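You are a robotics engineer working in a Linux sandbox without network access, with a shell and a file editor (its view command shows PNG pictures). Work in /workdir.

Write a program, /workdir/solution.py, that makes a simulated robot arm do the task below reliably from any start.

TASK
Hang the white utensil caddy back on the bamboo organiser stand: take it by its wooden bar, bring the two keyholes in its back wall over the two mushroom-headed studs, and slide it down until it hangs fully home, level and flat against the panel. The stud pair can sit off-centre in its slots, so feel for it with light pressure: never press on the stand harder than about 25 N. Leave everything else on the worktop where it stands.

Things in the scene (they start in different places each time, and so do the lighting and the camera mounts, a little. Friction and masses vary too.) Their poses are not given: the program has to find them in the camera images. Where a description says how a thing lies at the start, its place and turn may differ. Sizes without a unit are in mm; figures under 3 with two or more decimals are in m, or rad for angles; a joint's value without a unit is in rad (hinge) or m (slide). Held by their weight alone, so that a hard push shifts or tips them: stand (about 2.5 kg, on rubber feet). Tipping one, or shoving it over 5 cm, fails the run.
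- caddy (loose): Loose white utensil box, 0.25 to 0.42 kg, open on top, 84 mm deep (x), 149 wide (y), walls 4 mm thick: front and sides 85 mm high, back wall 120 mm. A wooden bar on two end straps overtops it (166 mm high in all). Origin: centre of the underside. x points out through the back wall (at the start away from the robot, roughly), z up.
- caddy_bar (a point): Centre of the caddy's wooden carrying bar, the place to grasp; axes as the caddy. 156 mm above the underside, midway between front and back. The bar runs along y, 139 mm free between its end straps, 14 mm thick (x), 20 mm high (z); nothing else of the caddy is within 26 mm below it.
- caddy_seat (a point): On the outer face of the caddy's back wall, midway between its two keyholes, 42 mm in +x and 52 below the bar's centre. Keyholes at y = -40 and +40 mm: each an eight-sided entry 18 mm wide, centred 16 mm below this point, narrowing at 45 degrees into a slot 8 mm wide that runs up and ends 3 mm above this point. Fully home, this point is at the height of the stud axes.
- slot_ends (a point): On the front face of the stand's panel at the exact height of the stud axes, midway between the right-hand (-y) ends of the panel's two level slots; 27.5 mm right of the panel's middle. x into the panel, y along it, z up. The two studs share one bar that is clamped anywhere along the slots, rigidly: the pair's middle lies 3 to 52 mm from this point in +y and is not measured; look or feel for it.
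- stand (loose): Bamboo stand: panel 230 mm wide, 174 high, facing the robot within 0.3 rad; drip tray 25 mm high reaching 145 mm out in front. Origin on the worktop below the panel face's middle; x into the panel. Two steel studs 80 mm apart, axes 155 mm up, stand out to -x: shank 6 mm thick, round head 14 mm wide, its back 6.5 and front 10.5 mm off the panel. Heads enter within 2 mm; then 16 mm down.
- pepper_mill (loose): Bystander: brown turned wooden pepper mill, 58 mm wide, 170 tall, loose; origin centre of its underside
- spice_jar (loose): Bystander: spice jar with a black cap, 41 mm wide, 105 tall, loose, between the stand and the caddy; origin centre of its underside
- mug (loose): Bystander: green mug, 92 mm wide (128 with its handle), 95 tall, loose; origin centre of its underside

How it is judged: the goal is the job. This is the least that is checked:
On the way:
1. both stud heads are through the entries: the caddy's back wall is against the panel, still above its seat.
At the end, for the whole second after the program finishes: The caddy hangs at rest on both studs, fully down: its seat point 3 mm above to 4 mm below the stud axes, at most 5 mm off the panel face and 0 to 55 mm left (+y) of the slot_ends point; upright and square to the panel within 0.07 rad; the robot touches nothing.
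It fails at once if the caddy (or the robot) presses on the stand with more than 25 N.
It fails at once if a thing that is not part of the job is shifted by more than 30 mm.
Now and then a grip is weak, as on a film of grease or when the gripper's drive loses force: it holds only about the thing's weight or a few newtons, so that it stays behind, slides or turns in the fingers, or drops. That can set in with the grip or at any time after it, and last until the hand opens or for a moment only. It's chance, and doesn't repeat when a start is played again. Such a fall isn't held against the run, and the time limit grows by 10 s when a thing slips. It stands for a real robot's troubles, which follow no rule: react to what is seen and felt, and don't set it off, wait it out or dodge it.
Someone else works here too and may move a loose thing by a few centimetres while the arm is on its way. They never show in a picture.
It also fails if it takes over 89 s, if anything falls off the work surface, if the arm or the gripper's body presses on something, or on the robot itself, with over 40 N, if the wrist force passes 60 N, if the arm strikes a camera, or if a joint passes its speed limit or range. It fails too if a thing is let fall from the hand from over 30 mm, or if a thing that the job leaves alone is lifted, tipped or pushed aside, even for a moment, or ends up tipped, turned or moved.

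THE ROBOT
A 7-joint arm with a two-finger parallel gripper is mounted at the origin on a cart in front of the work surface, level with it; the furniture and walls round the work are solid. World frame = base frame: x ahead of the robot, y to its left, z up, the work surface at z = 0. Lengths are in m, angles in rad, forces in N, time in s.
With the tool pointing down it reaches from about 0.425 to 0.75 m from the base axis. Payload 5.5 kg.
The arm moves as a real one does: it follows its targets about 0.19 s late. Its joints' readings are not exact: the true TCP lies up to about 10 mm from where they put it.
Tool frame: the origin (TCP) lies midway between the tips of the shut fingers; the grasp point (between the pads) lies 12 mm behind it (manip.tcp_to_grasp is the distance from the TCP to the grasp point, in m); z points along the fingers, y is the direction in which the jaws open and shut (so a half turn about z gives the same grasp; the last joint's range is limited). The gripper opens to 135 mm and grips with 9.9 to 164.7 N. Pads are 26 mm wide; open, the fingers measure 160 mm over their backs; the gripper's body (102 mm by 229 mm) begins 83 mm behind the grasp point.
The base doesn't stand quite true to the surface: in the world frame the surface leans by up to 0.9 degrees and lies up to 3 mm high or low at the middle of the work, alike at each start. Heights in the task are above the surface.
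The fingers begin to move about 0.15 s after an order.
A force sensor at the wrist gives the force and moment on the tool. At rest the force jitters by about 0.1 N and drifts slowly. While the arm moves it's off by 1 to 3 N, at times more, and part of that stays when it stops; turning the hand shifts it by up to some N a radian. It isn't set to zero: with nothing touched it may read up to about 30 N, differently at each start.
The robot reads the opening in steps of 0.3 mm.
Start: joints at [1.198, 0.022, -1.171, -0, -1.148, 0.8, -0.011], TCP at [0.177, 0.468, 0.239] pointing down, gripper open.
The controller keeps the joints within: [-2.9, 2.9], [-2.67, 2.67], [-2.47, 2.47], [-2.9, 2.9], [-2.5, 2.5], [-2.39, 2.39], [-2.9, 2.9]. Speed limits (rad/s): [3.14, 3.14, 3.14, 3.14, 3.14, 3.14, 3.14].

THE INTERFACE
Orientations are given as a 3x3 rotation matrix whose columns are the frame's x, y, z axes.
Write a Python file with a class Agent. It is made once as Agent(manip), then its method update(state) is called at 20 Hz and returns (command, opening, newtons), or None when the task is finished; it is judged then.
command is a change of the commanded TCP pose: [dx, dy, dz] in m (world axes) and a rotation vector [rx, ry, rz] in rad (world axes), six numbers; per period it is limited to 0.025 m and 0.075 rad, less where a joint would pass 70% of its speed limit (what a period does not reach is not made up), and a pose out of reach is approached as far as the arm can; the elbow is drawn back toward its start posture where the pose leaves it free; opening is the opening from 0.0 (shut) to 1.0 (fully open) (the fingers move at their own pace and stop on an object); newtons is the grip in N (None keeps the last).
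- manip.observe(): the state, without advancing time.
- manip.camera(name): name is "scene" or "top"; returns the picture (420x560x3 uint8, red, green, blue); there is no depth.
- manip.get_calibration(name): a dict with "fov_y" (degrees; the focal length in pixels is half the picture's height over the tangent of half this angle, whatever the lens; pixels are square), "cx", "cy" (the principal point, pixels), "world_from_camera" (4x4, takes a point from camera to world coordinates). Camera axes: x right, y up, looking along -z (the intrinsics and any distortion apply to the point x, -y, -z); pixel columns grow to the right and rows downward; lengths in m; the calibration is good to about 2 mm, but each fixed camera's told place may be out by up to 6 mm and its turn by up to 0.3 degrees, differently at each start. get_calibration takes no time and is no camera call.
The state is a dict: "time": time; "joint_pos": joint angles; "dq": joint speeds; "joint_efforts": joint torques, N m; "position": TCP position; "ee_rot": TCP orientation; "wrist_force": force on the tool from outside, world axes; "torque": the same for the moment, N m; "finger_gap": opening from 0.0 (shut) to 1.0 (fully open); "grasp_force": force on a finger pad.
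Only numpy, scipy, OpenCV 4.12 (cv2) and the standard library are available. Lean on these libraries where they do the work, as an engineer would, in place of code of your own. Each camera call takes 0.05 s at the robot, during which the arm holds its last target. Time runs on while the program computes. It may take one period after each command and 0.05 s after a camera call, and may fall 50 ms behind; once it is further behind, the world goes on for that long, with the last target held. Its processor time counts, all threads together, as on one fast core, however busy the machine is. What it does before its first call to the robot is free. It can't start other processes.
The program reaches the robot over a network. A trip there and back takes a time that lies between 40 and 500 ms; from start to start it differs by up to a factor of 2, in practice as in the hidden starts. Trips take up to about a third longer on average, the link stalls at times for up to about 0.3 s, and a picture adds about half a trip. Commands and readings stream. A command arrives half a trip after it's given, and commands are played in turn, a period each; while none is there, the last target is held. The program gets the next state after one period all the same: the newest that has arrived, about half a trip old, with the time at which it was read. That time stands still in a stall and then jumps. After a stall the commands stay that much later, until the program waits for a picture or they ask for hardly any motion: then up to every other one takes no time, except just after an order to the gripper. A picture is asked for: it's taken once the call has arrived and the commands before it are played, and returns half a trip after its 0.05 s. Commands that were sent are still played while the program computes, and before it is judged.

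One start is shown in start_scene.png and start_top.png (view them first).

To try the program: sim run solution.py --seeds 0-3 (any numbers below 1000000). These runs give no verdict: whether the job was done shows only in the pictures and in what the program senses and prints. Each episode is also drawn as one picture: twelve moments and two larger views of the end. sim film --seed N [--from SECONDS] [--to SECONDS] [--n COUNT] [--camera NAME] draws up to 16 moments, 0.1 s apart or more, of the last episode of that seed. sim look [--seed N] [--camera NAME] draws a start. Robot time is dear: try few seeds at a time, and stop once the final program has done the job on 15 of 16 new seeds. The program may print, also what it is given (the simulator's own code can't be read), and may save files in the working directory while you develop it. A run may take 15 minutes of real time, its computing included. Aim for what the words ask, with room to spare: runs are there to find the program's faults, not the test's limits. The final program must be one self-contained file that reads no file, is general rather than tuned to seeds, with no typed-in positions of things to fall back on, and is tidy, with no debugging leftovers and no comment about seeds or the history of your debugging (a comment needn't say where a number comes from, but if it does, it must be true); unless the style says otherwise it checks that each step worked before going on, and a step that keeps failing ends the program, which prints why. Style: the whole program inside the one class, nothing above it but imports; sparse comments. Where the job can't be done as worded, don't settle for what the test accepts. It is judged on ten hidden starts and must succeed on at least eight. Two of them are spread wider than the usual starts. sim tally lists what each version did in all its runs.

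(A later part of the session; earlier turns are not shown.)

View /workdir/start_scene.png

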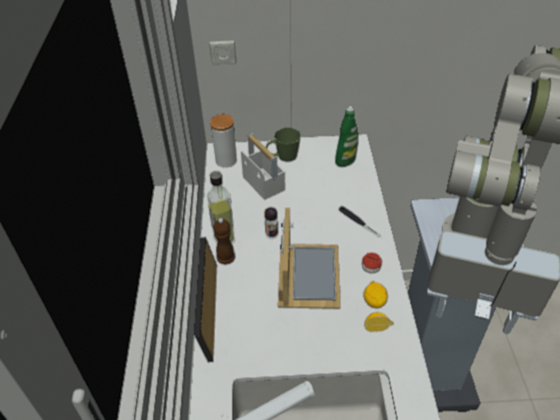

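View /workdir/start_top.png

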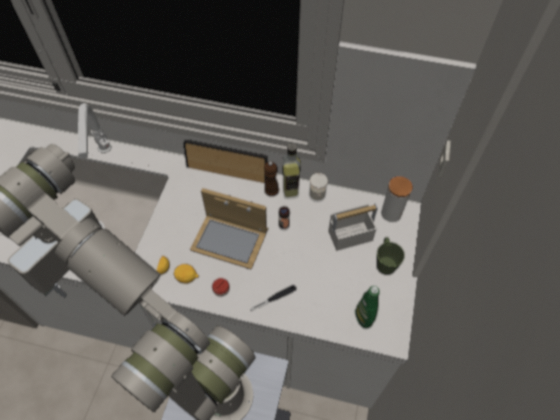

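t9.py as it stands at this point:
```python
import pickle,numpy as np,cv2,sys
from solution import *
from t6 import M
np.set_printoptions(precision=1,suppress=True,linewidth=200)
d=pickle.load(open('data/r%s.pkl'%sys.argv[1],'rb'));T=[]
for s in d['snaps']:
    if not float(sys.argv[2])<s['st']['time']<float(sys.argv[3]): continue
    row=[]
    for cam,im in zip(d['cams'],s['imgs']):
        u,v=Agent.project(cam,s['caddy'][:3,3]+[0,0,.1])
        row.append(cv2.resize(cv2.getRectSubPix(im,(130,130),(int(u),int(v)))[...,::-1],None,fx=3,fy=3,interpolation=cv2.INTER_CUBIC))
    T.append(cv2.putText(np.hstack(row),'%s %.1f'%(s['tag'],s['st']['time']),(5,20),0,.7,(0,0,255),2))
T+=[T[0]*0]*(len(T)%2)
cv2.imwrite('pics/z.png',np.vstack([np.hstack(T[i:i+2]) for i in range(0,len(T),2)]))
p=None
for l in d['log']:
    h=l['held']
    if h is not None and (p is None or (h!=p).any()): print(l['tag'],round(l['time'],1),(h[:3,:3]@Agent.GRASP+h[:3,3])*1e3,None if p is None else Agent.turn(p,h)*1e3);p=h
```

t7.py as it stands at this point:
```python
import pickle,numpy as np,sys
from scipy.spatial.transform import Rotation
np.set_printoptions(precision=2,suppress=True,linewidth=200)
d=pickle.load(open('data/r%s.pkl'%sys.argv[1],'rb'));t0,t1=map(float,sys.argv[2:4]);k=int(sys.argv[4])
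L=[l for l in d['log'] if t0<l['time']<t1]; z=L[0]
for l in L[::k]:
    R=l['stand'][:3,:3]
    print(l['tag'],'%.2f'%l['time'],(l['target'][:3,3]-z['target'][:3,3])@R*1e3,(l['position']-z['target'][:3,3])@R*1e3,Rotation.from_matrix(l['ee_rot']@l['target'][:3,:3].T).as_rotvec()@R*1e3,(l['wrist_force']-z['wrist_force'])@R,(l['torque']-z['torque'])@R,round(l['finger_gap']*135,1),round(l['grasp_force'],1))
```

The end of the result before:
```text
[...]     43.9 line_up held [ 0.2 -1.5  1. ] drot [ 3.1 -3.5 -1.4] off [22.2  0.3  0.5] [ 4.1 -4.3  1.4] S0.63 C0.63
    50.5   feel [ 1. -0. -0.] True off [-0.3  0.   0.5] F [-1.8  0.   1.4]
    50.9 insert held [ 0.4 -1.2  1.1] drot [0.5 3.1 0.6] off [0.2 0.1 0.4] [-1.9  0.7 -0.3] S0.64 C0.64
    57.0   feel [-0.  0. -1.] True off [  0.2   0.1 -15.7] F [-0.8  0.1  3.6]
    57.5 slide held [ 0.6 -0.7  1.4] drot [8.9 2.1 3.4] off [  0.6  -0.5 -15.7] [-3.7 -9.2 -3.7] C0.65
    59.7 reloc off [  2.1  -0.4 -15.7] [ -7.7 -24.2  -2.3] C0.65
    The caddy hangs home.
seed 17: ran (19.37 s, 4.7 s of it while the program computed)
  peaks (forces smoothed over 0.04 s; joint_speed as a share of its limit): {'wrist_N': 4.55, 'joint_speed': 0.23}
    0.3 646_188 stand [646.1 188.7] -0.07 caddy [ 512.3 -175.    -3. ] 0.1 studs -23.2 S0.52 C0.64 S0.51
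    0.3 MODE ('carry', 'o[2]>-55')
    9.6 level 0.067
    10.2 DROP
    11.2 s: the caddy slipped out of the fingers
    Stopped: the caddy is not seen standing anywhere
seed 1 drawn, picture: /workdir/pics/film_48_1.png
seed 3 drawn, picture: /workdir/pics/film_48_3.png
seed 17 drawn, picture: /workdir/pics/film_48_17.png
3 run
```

```bash
cd /workdir; python3 t9.py 646_188 9 30 | tail -1; python3 t7.py 625_268 34 39 2 | cut -c1-170
```

View /workdir/pics/film_48_17.png

```text
carry 9.6 [-0.8  0.5 -0. ] None
carry 34.05 [0. 0. 0.] [ 0.51  0.82 -2.3 ] [ 2.04 -0.64  0.59] [0. 0. 0.] [0. 0. 0.] 13.4 60.0
carry 34.14 [0. 0. 0.] [ 0.69  1.01 -2.04] [ 2.29 -0.87  0.57] [ 2.04  2.65 -6.41] [ 0.54 -0.39  0.  ] 13.4 60.0
carry 34.25 [0. 0. 0.] [ 0.55  0.89 -1.44] [ 2.09 -0.62  0.49] [ 1.96  2.72 -6.45] [ 0.62 -0.46 -0.  ] 13.4 60.0
carry 34.36 [0. 0. 0.] [ 0.65  1.   -0.57] [ 2.52 -1.09  0.47] [ 2.01  2.4  -6.42] [ 0.55 -0.46  0.  ] 13.4 60.0
carry 34.45 [0. 0. 0.] [ 0.68  1.04 -0.1 ] [ 2.74 -1.31  0.45] [ 1.95  2.62 -6.51] [ 0.53 -0.47  0.01] 13.4 60.0
carry 34.55 [0. 0. 0.] [0.68 1.03 0.21] [ 2.81 -1.4   0.43] [ 2.01  2.52 -6.89] [ 0.51 -0.48  0.01] 13.4 60.0
carry 34.65 [0. 0. 0.] [0.63 1.   0.37] [ 2.8  -1.36  0.43] [ 2.23  2.42 -6.92] [ 0.51 -0.5   0.02] 13.4 60.0
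carry 34.75 [-0.4 -0.   0. ] [0.6  0.95 0.48] [ 2.76 -1.32  0.4 ] [ 2.23  2.46 -7.5 ] [ 0.53 -0.51  0.02] 13.4 60.0
carry 34.85 [-1.2 -0.   0. ] [0.52 0.92 0.58] [ 2.72 -1.23  0.4 ] [ 1.29  2.83 -6.76] [ 0.61 -0.27 -0.02] 13.4 60.0
carry 34.95 [-2. -0.  0.] [0.49 0.87 0.63] [ 2.66 -1.17  0.37] [ 1.46  2.73 -6.68] [ 0.64 -0.28 -0.01] 13.4 60.0
carry 35.06 [-2.8 -0.   0. ] [0.33 0.73 0.58] [ 2.37 -0.88  0.37] [ 1.99  3.16 -6.49] [ 0.72 -0.44 -0.  ] 13.4 60.0
carry 35.14 [-3.6 -0.   0. ] [0.11 0.52 0.51] [ 1.96 -0.43  0.34] [ 2.23  3.58 -6.39] [ 0.84 -0.49  0.01] 13.4 60.0
carry 35.25 [-4.4 -0.   0. ] [-0.29  0.15  0.37] [1.23 0.37 0.3 ] [ 1.98  3.57 -6.42] [ 0.92 -0.48  0.02] 13.4 60.0
carry 35.35 [-5.2 -0.   0. ] [-0.68 -0.24  0.23] [ 0.58  1.16 -1.35] [ 2.12  3.55 -6.59] [ 0.91 -0.48  0.02] 13.4 60.0
carry 35.45 [-6. -0.  0.] [-1.56 -1.06 -0.54] [-0.92  2.84 -2.63] [ 2.2   3.58 -6.57] [ 0.91 -0.52  0.01] 13.4 60.0
carry 35.55 [-6.8 -0.   0. ] [-3.47 -1.54 -0.62] [-2.05  4.13 -2.42] [ 2.06  3.59 -6.75] [ 0.92 -0.49  0.02] 13.4 60.0
carry 35.64 [-7.6 -0.   0. ] [-5.17 -1.54 -0.25] [-2.41  4.6  -1.68] [ 2.31  3.67 -6.44] [ 0.93 -0.48  0.02] 13.4 60.0
carry 35.75 [-8.4 -0.   0. ] [-5.89 -0.5   0.15] [-0.37  2.5  -0.72] [ 2.21  3.72 -6.32] [ 0.95 -0.5   0.02] 13.4 60.0
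carry 35.85 [-9.2 -0.   0. ] [-6.72  0.02  0.38] [ 0.57  1.57 -0.18] [ 2.02  4.06 -6.51] [ 0.93 -0.48  0.02] 13.4 60.0
carry 35.94 [-10.  -0.   0.] [-7.51  0.26  0.44] [0.98 1.21 0.08] [ 2.    3.75 -6.18] [ 0.92 -0.48  0.02] 13.4 60.0
carry 36.06 [-10.8  -0.    0. ] [-8.45  0.45  0.49] [1.36 0.89 0.24] [ 2.17  3.58 -6.44] [ 0.89 -0.49  0.02] 13.4 60.0
carry 36.15 [-11.6  -0.    0. ] [-9.18  0.52  0.49] [1.51 0.8  0.27] [ 1.97  3.43 -6.78] [ 0.85 -0.49  0.02] 13.4 60.0
carry 36.26 [-12.4  -0.    0. ] [-10.02   0.57   0.5 ] [1.65 0.72 0.27] [ 1.95  3.61 -6.41] [ 0.82 -0.5   0.01] 13.4 60.0
carry 36.35 [-13.2  -0.    0. ] [-10.76   0.6    0.49] [1.72 0.71 0.28] [ 2.14  3.3  -6.47] [ 0.8  -0.51  0.02] 13.4 60.0
carry 36.44 [-14.  -0.   0.] [-11.47   0.63   0.5 ] [1.8  0.68 0.26] [ 1.97  3.04 -6.46] [ 0.78 -0.51  0.02] 13.4 60.0
carry 36.56 [-14.8  -0.    0. ] [-12.41   0.66   0.49] [1.87 0.68 0.25] [ 2.2   3.38 -6.99] [ 0.77 -0.51  0.02] 13.4 60.0
carry 36.65 [-15.6  -0.    0. ] [-13.15   0.67   0.49] [1.9  0.69 0.27] [ 2.3   3.22 -6.67] [ 0.75 -0.52  0.01] 13.4 60.0
carry 36.75 [-16.4  -0.    0. ] [-13.95   0.71   0.5 ] [1.98 0.69 0.28] [ 2.35  3.07 -6.43] [ 0.74 -0.53  0.02] 13.4 60.0
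carry 36.86 [-17.2  -0.    0. ] [-14.84   0.73   0.48] [2.   0.74 0.29] [ 2.23  2.85 -6.69] [ 0.72 -0.52  0.01] 13.4 60.0
carry 36.94 [-17.21   0.02   1.51] [-15.52   0.74   0.49] [2.04 0.75 0.29] [ 2.08  3.02 -6.32] [ 0.71 -0.53  0.01] 13.4 60.0
carry 37.06 [-17.24   0.07   5.79] [-16.47   0.76   0.49] [2.08 0.78 0.3 ] [ 2.17  2.81 -6.33] [ 0.69 -0.53  0.01] 13.4 60.0
carry 37.15 [-17.29   0.15  12.09] [-17.1    0.77   0.64] [2.07 0.85 0.34] [ 2.27  3.04 -6.87] [ 0.69 -0.48  0.02] 13.4 60.0
carry 37.26 [-17.35   0.24  19.33] [-17.44   0.79   0.92] [2.06 0.86 0.45] [ 1.77  3.46 -6.63] [ 0.74 -0.49  0.02] 13.4 60.0
carry 37.36 [-17.4    0.33  26.25] [-16.75   0.73   2.08] [ 2.1  -0.91  0.33] [ 2.35  3.94 -7.85] [ 0.78 -0.49  0.04] 13.4 60.0
carry 37.44 [-17.44   0.4   31.65] [-16.5    1.     7.34] [ 2.86 -1.89  0.03] [ 2.22  3.72 -6.63] [ 0.91 -0.48  0.03] 13.4 60.0
carry 37.55 [-17.46   0.44  34.61] [-16.82   0.97  16.28] [ 3.18 -2.   -0.52] [ 2.13  3.73 -6.82] [ 0.91 -0.46  0.02] 13.4 60.0
carry 37.65 [-17.46   0.44  35.  ] [-16.8    1.21  24.6 ] [ 4.36 -3.02 -0.97] [ 2.43  3.82 -6.52] [ 0.92 -0.47  0.02] 13.4 60.0
carry 37.75 [-17.46   0.44  35.  ] [-16.85   1.37  31.58] [ 5.39 -3.9  -1.35] [ 2.35  3.7  -6.45] [ 0.91 -0.47  0.03] 13.4 60.0
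carry 37.85 [-17.46   0.44  35.  ] [-16.94   1.43  36.14] [ 6.03 -4.42 -1.6 ] [ 1.84  3.63 -6.11] [ 0.91 -0.47  0.02] 13.4 60.0
carry 37.95 [-17.46   0.44  35.  ] [-17.09   1.33  37.14] [ 5.02 -3.34 -1.73] [ 1.89  4.02 -6.25] [ 0.92 -0.48  0.02] 13.4 60.0
carry 38.06 [-17.46   0.44  35.  ] [-17.37   1.05  36.49] [ 3.2  -1.55 -0.79] [ 2.03  3.97 -6.83] [ 0.91 -0.48  0.02] 13.4 60.0
carry 38.15 [-17.46   0.44  35.  ] [-17.48   0.93  36.03] [ 2.33 -0.66 -0.76] [ 2.21  4.04 -6.55] [ 0.91 -0.48  0.02] 13.4 60.0
carry 38.26 [-16.65   0.55  35.03] [-17.55   0.86  35.73] [ 2.58 -5.84 -0.68] [ 2.44  3.83 -6.71] [ 0.91 -0.48  0.03] 13.4 60.0
carry 38.35 [-11.92   1.19  35.25] [-17.58   0.81  35.6 ] [  6.75 -39.07   0.75] [ 2.59  3.62 -6.63] [ 0.92 -0.48  0.03] 13.4 60.0
carry 38.45 [-8.99  1.58 35.39] [-17.59   0.8   35.56] [  9.17 -59.4    1.08] [ 2.41  3.56 -6.65] [ 0.92 -0.49  0.02] 13.4 60.0
carry 38.56 [-8.99  1.58 35.39] [-17.25  -0.36  35.69] [  1.75 -51.75   3.73] [ 0.66  5.05 -6.69] [ 1.07 -0.28  0.03] 13.4 60.0
carry 38.65 [-8.99  1.58 35.39] [-14.14  -2.08  35.67] [ -6.13 -34.04   2.66] [ 2.81  3.79 -6.47] [ 0.87 -0.6   0.02] 13.4 60.0
carry 38.76 [-8.99  1.58 35.39] [-11.81  -0.7   35.33] [ -6.69 -14.41   2.45] [ 2.59  3.66 -6.17] [ 0.95 -0.63  0.03] 13.4 60.0
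carry 38.86 [-8.99  1.58 35.39] [-10.6    0.62  35.41] [-4.17 -5.81  2.02] [ 2.3   3.66 -6.86] [ 0.98 -0.64  0.02] 13.4 60.0
carry 38.96 [-8.99  1.58 35.39] [-9.81  1.21 35.68] [-2.15 -2.52  1.34] [ 2.47  3.79 -6.6 ] [ 0.95 -0.64  0.03] 13.4 60.0
```

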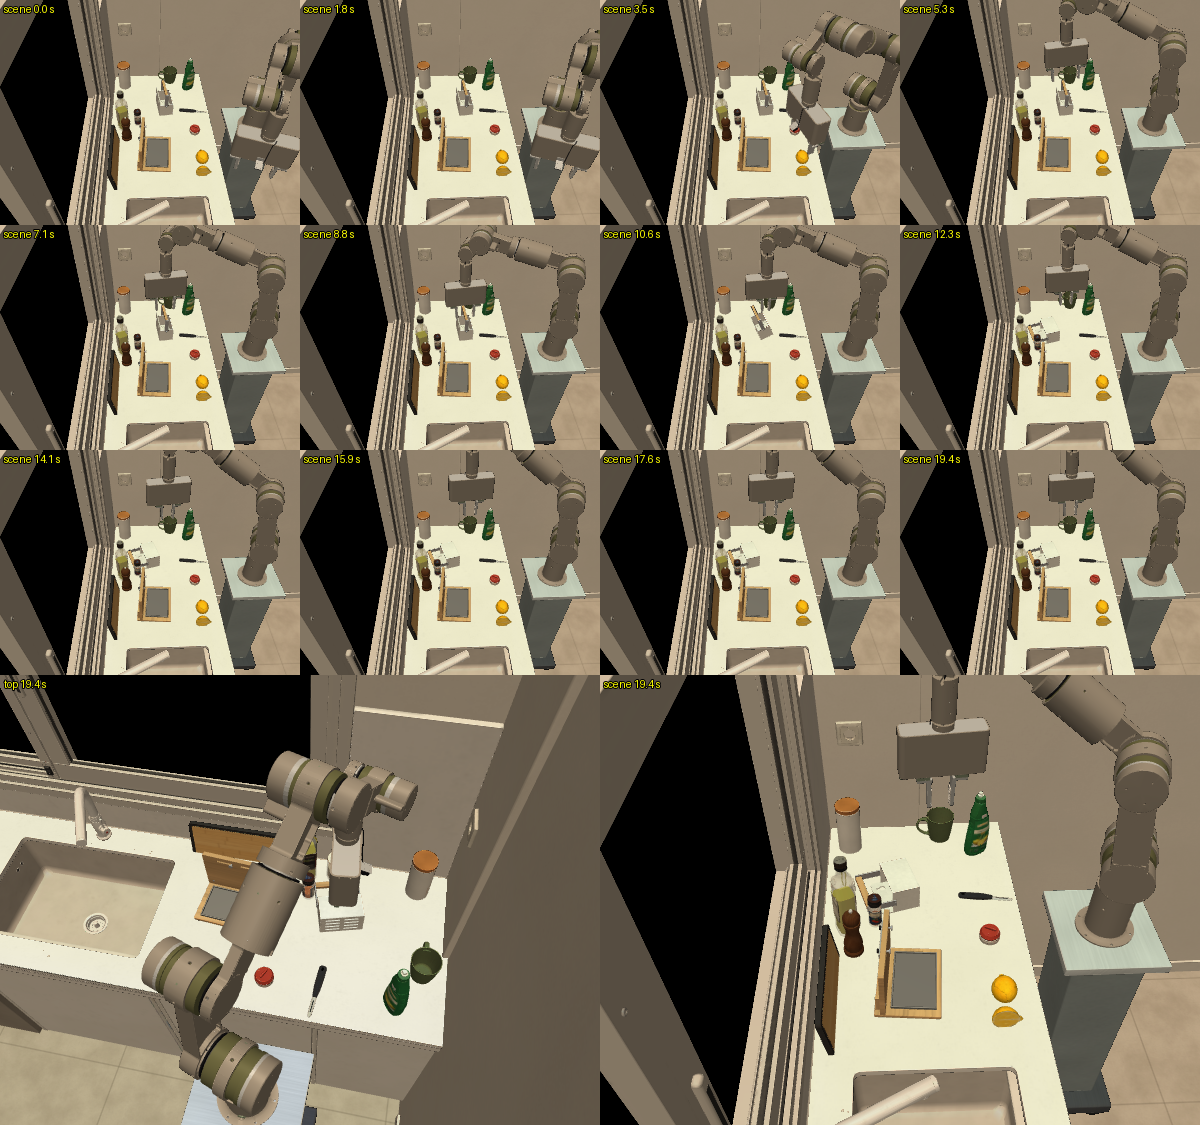

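```bash
cd /workdir; sim film --seed 17 --from 9.9 --to 11.1 --n 12; python3 t7.py 646_188 8.8 11.0 1 | cut -c1-170;  python3 t7.py 625_268 32.6 34.2 1 | cut -c1-170
```

```text
picture: /workdir/pics/part_1_17.png
pick 8.82 [0. 0. 0.] [0.08 0.3  0.17] [-1.17  0.49 -0.08] [0. 0. 0.] [0. 0. 0.] 87.8 0.0
pick 8.88 [0. 0. 0.] [0.08 0.31 0.17] [-1.16  0.5  -0.07] [ 0.19  0.04 -0.1 ] [-0.  0.  0.] 87.8 0.0
pick 8.93 [0. 0. 0.] [0.08 0.31 0.16] [-1.16  0.49 -0.07] [ 0.28 -0.23 -0.28] [-0.  0. -0.] 86.2 0.0
pick 8.97 [0. 0. 0.] [0.08 0.32 0.17] [-1.15  0.5  -0.06] [ 0.09 -0.08 -0.11] [-0.  0. -0.] 79.6 0.0
pick 9.02 [0. 0. 0.] [0.08 0.32 0.17] [-1.15  0.49 -0.06] [ 0.1   0.   -0.15] [-0.    0.01 -0.01] 72.1 0.0
pick 9.07 [0. 0. 0.] [0.07 0.32 0.16] [-1.14  0.52 -0.05] [ 0.09 -0.05 -0.09] [-0. -0. -0.] 60.9 0.0
pick 9.12 [0. 0. 0.] [0.08 0.32 0.16] [-1.14  0.49 -0.06] [ 0.13 -0.11 -0.11] [-0.  0. -0.] 51.1 0.0
pick 9.18 [0. 0. 0.] [0.09 0.32 0.17] [-1.13  0.48 -0.06] [ 0.11 -0.04 -0.31] [-0.    0.   -0.01] 41.0 0.0
pick 9.22 [0. 0. 0.] [0.08 0.32 0.17] [-1.14  0.49 -0.06] [ 0.12 -0.13 -0.16] [-0.    0.   -0.01] 32.8 0.0
pick 9.28 [0. 0. 0.] [0.08 0.32 0.17] [-1.13  0.49 -0.07] [-0.08  0.1  -0.04] [ 0.    0.   -0.01] 21.0 0.0
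pick 9.32 [0. 0. 0.] [0.05 0.36 0.16] [-1.07  0.56 -0.05] [-0.73  0.17 -2.64] [ 0.    0.17 -0.  ] 13.4 60.0
pick 9.38 [0. 0. 0.] [0.   0.37 0.04] [-1.03  0.69 -0.05] [ 0.86  0.09 -3.27] [ 0.03 -0.15 -0.  ] 13.4 59.9
pick 9.42 [0. 0. 0.] [-0.05  0.39 -0.  ] [-0.99  0.8  -0.06] [ 0.15  0.06 -3.08] [ 0.03 -0.01 -0.01] 13.4 59.9
pick 9.47 [0. 0. 0.] [-0.06  0.39 -0.01] [-0.99  0.81 -0.05] [ 0.06  0.19 -3.2 ] [ 0.01  0.02 -0.  ] 13.4 59.9
pick 9.52 [0. 0. 0.] [-0.06  0.39 -0.  ] [-0.99  0.82 -0.05] [ 0.12  0.06 -3.19] [ 0.02  0.01 -0.01] 13.4 59.9
pick 9.57 [0. 0. 0.] [-0.06  0.39 -0.01] [-1.    0.82 -0.04] [ 0.11  0.09 -3.17] [ 0.    0.   -0.01] 13.4 59.9
carry 9.62 [-0.03  0.02  0.66] [-0.06  0.39 -0.01] [-0.86  1.01 -0.04] [ 0.19  0.05 -3.29] [ 0.01  0.01 -0.01] 13.4 59.9
carry 9.68 [-0.13  0.08  2.62] [-0.06  0.39 -0.  ] [-0.47  1.57 -0.06] [ 0.07 -0.01 -3.11] [ 0.01  0.01 -0.01] 13.4 59.9
carry 9.72 [-0.29  0.19  5.78] [-0.06  0.4  -0.01] [ 0.16  2.47 -0.05] [ 0.01 -0.03 -3.23] [ 0.02  0.01 -0.  ] 13.4 59.9
carry 9.78 [-0.5   0.32  9.97] [-0.06  0.39 -0.01] [ 0.99  3.67 -0.06] [ 0.08 -0.07 -3.08] [ 0.01  0.02 -0.01] 13.4 59.9
carry 9.82 [-0.75  0.48 15.  ] [-0.06  0.4  -0.01] [ 1.97  5.09 -0.07] [ 0.04  0.06 -3.17] [0.01 0.01 0.  ] 13.4 59.9
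carry 9.88 [-1.03  0.66 20.6 ] [-0.06  0.39  0.01] [ 3.07  6.63 -0.08] [ 0.8  -0.28 -4.41] [-0.04 -0.07 -0.  ] 13.4 59.9
carry 9.93 [-1.32  0.85 26.49] [0.06 0.36 0.56] [ 3.98  7.38 -0.07] [ 0.19  0.1  -3.51] [-0.01 -0.01 -0.01] 13.4 59.9
carry 9.97 [-1.62  1.04 32.38] [0.28 0.31 1.42] [ 4.74  7.56 -0.08] [-0.73  0.31 -4.56] [0.02 0.11 0.01] 13.4 59.9
carry 10.02 [-1.9   1.22 37.98] [1.25 0.04 3.13] [ 4.99  6.01 -0.07] [-1.2  -0.27 -4.78] [ 0.03  0.16 -0.  ] 13.4 59.9
carry 10.07 [-2.15  1.38 43.01] [ 2.46 -0.28  7.85] [ 4.76  3.01 -0.05] [ 1.2   0.06 -4.78] [-0.05 -0.13  0.01] 13.4 59.9
carry 10.12 [-2.36  1.51 47.2 ] [ 1.73 -0.09 13.06] [ 5.46  3.79 -0.04] [ 0.04  0.17 -3.92] [-0.    0.01  0.  ] 13.4 59.9
carry 10.17 [-2.52  1.61 50.36] [ 0.82  0.18 17.75] [ 6.12  4.84 -0.01] [-0.63  0.45 -3.59] [0.01 0.08 0.01] 13.4 59.9
carry 10.22 [-2.62  1.68 52.31] [ 0.07  0.39 23.61] [6.3  4.64 0.01] [ 0.19  0.33 -2.69] [-0.    0.08  0.01] 13.4 59.9
carry 10.28 [-2.65  1.7  52.98] [-0.32  0.71 30.43] [ 5.92  2.98 -0.79] [ 0.11 -0.17 -3.35] [-0.04  0.07 -0.01] 13.4 59.9
carry 10.32 [-2.65  1.7  52.98] [-0.49  1.32 35.91] [ 5.49  1.37 -1.03] [-0.09  0.09 -3.11] [-0.01  0.07 -0.  ] 13.4 59.9
carry 10.38 [-2.65  1.7  52.98] [-0.67  2.02 40.82] [ 5.11  0.02 -0.56] [-0.13 -0.9  -2.22] [ 0.02  0.06 -0.  ] 13.4 59.9
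carry 10.43 [-2.65  1.7  52.98] [-0.86  2.73 44.91] [ 4.83 -0.99 -0.17] [-0.6   0.49 -0.25] [0.08 0.1  0.  ] 14.4 0.0
carry 10.47 [-2.65  1.7  52.98] [-0.99  2.84 48.22] [ 3.6  -1.93  0.09] [ 0.16  0.13 -0.01] [ 0.05  0.05 -0.01] 20.3 0.0
carry 10.53 [-2.65  1.7  52.98] [-1.18  2.51 50.5 ] [ 1.94 -2.35  0.08] [ 0.11 -0.34  0.3 ] [ 0.03  0.05 -0.02] 24.6 0.0
carry 10.57 [-2.65  1.7  52.98] [-1.48  2.28 51.82] [ 0.77 -2.14  0.05] [ 0.64 -0.27  0.05] [ 0.01  0.07 -0.  ] 26.2 0.0
carry 10.62 [-2.65  1.7  52.98] [-1.76  2.23 52.53] [ 0.16 -1.69  0.1 ] [ 0.06  0.03 -0.39] [ 0.02  0.05 -0.01] 26.9 0.0
carry 10.67 [-2.65  1.7  52.98] [-1.94  2.26 52.85] [-0.08 -1.33  0.16] [ 0.07 -0.05 -0.41] [ 0.01  0.06 -0.  ] 26.9 0.0
carry 10.72 [-2.65  1.7  52.98] [-2.12  2.3  53.09] [-0.32 -0.91  0.23] [ 0.11  0.09 -0.4 ] [ 0.02  0.05 -0.  ] 26.9 0.0
carry 10.77 [-2.65  1.7  52.98] [-2.2   2.31 53.2 ] [-0.46 -0.71  0.28] [ 0.07  0.17 -0.5 ] [ 0.01  0.05 -0.01] 26.9 0.0
carry 10.81 [-2.65  1.7  52.98] [-2.26  2.29 53.27] [-0.61 -0.56  0.26] [ 0.16  0.23 -0.6 ] [0.01 0.06 0.  ] 26.9 0.0
let_go 10.87 [-2.65  1.7  52.98] [-2.34  2.25 53.34] [-0.77 -0.38  0.25] [ 0.01 -0.28 -0.57] [ 0.02  0.05 -0.02] 21.3 0.0
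pick 32.69 [0. 0. 0.] [-0.02  0.42  1.48] [ 2.4  -0.91 -0.23] [0. 0. 0.] [0. 0. 0.] 48.5 0.0
pick 32.75 [0. 0. 0.] [-0.01  0.43  1.49] [ 2.42 -0.95 -0.21] [-0.02  0.05 -0.04] [-0.   -0.01  0.01] 48.5 0.0
pick 32.81 [0. 0. 0.] [-0.01  0.42  1.49] [ 2.4  -0.93 -0.02] [ 0.14  0.33 -0.  ] [-0.  0. -0.] 48.5 0.0
pick 32.85 [0. 0. 0.] [-0.01  0.42  1.48] [ 2.35 -0.93  0.57] [0.04 0.11 0.08] [ 0. -0.  0.] 48.5 0.0
pick 32.90 [0. 0. 0.] [-0.02  0.42  1.48] [ 2.35 -0.92  0.56] [ 0.05  0.29 -0.05] [ 0.   -0.    0.01] 48.5 0.0
pick 32.96 [0. 0. 0.] [-0.01  0.43  1.49] [ 2.37 -0.94  0.57] [0.04 0.21 0.01] [-0.   -0.01  0.  ] 42.9 0.0
pick 33.01 [0. 0. 0.] [-0.01  0.43  1.48] [ 2.37 -0.93  0.57] [ 0.07  0.25 -0.03] [-0.01 -0.01  0.  ] 34.7 0.0
pick 33.06 [0. 0. 0.] [-0.06  0.36  1.16] [ 1.98 -0.53  0.56] [-0.59 -0.48 -0.15] [-0.06  0.05 -0.  ] 25.2 0.0
pick 33.09 [0. 0. 0.] [-0.1   0.34  0.85] [ 1.67 -0.21  0.57] [-0.25 -0.32 -0.23] [-0.02  0.01  0.  ] 18.7 0.0
pick 33.15 [0. 0. 0.] [0.05 0.46 0.59] [ 1.75 -0.31  0.59] [-0.02 -0.78  5.52] [-0.32  0.06  0.01] 13.4 60.0
pick 33.20 [0. 0. 0.] [0.09 0.47 0.57] [ 1.76 -0.36  0.58] [-0.47 -1.66  7.71] [-0.45  0.12  0.  ] 13.4 60.0
pick 33.25 [0. 0. 0.] [0.08 0.47 0.56] [ 1.75 -0.35  0.58] [-0.57 -1.63  8.28] [-0.45  0.11  0.  ] 13.4 60.0
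pick 33.30 [0. 0. 0.] [0.09 0.47 0.56] [ 1.77 -0.35  0.58] [-0.52 -1.52  8.8 ] [-0.46  0.11  0.01] 13.4 60.0
pick 33.34 [0. 0. 0.] [0.09 0.48 0.54] [ 1.76 -0.33  0.58] [-0.61 -1.61  9.29] [-0.47  0.1   0.01] 13.4 60.0
pick 33.40 [0. 0. 0.] [0.1  0.48 0.55] [ 1.75 -0.34  0.59] [-0.75 -1.75  9.81] [-0.49  0.1   0.  ] 13.4 60.0
carry 33.45 [-0.    0.    0.29] [0.1  0.47 0.54] [ 1.74 -0.34  0.57] [-0.4  -1.67 10.19] [-0.49  0.09 -0.  ] 13.4 60.0
carry 33.50 [-0.01  0.01  1.04] [0.11 0.47 0.54] [ 1.74 -0.35  0.58] [-0.55 -1.71 10.77] [-0.5   0.08  0.  ] 13.4 60.0
carry 33.55 [-0.01  0.02  1.96] [0.1  0.47 0.53] [ 1.74 -0.33  0.57] [-0.61 -1.57 11.21] [-0.5   0.08  0.01] 13.4 60.0
carry 33.60 [-0.02  0.03  2.71] [0.1  0.47 0.53] [ 1.74 -0.34  0.56] [-0.74 -1.84 11.55] [-0.51  0.08 -0.01] 13.4 60.0
carry 33.66 [-0.02  0.04  3.  ] [0.1  0.47 0.52] [ 1.73 -0.31  0.57] [-0.64 -1.77 12.13] [-0.53  0.08  0.  ] 13.4 60.0
carry 33.69 [-0.02  0.04  3.  ] [0.1  0.48 0.52] [ 1.73 -0.32  0.58] [-0.69 -1.84 12.5 ] [-0.52  0.07  0.  ] 13.4 60.0
carry 33.75 [-0.02  0.04  3.  ] [0.11 0.47 0.51] [ 1.71 -0.31  0.57] [-0.82 -1.88 13.41] [-0.55  0.06  0.  ] 13.4 60.0
carry 33.80 [-0.02  0.04  3.  ] [0.12 0.48 0.52] [ 1.71 -0.32  0.57] [-0.97 -2.22 12.4 ] [-0.59  0.13 -0.  ] 13.4 60.0
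carry 33.85 [-0.02  0.04  3.  ] [0.2  0.57 0.58] [ 1.8  -0.39  0.57] [-1.39 -2.63  8.31] [-0.73  0.37 -0.03] 13.4 60.0
carry 33.90 [-0.02  0.04  3.  ] [0.28 0.66 0.61] [ 1.86 -0.44  0.57] [-2.11 -3.02  6.56] [-0.83  0.53 -0.04] 13.4 60.0
carry 33.96 [-0.02  0.04  3.  ] [0.38 0.75 0.65] [ 1.93 -0.53  0.59] [-1.99 -3.25  5.31] [-0.88  0.54 -0.03] 13.4 60.0
carry 34.00 [-0.02  0.04  3.  ] [0.44 0.81 0.68] [ 1.99 -0.6   0.59] [-1.77 -3.35  4.86] [-0.9   0.53 -0.01] 13.4 60.0
carry 34.05 [-0.02  0.04  3.  ] [0.49 0.86 0.7 ] [ 2.04 -0.64  0.59] [-1.83 -3.5   3.92] [-0.91  0.54 -0.01] 13.4 60.0
carry 34.11 [-0.02  0.04  3.  ] [0.7  1.05 0.88] [ 2.35 -0.96  0.59] [-0.6  -1.59 -0.56] [-0.6   0.28 -0.01] 13.4 60.0
carry 34.14 [-0.02  0.04  3.  ] [0.67 1.05 0.96] [ 2.29 -0.87  0.57] [ 0.21 -0.84 -2.49] [-0.37  0.14 -0.01] 13.4 60.0
```

View /workdir/pics/part_1_17.png

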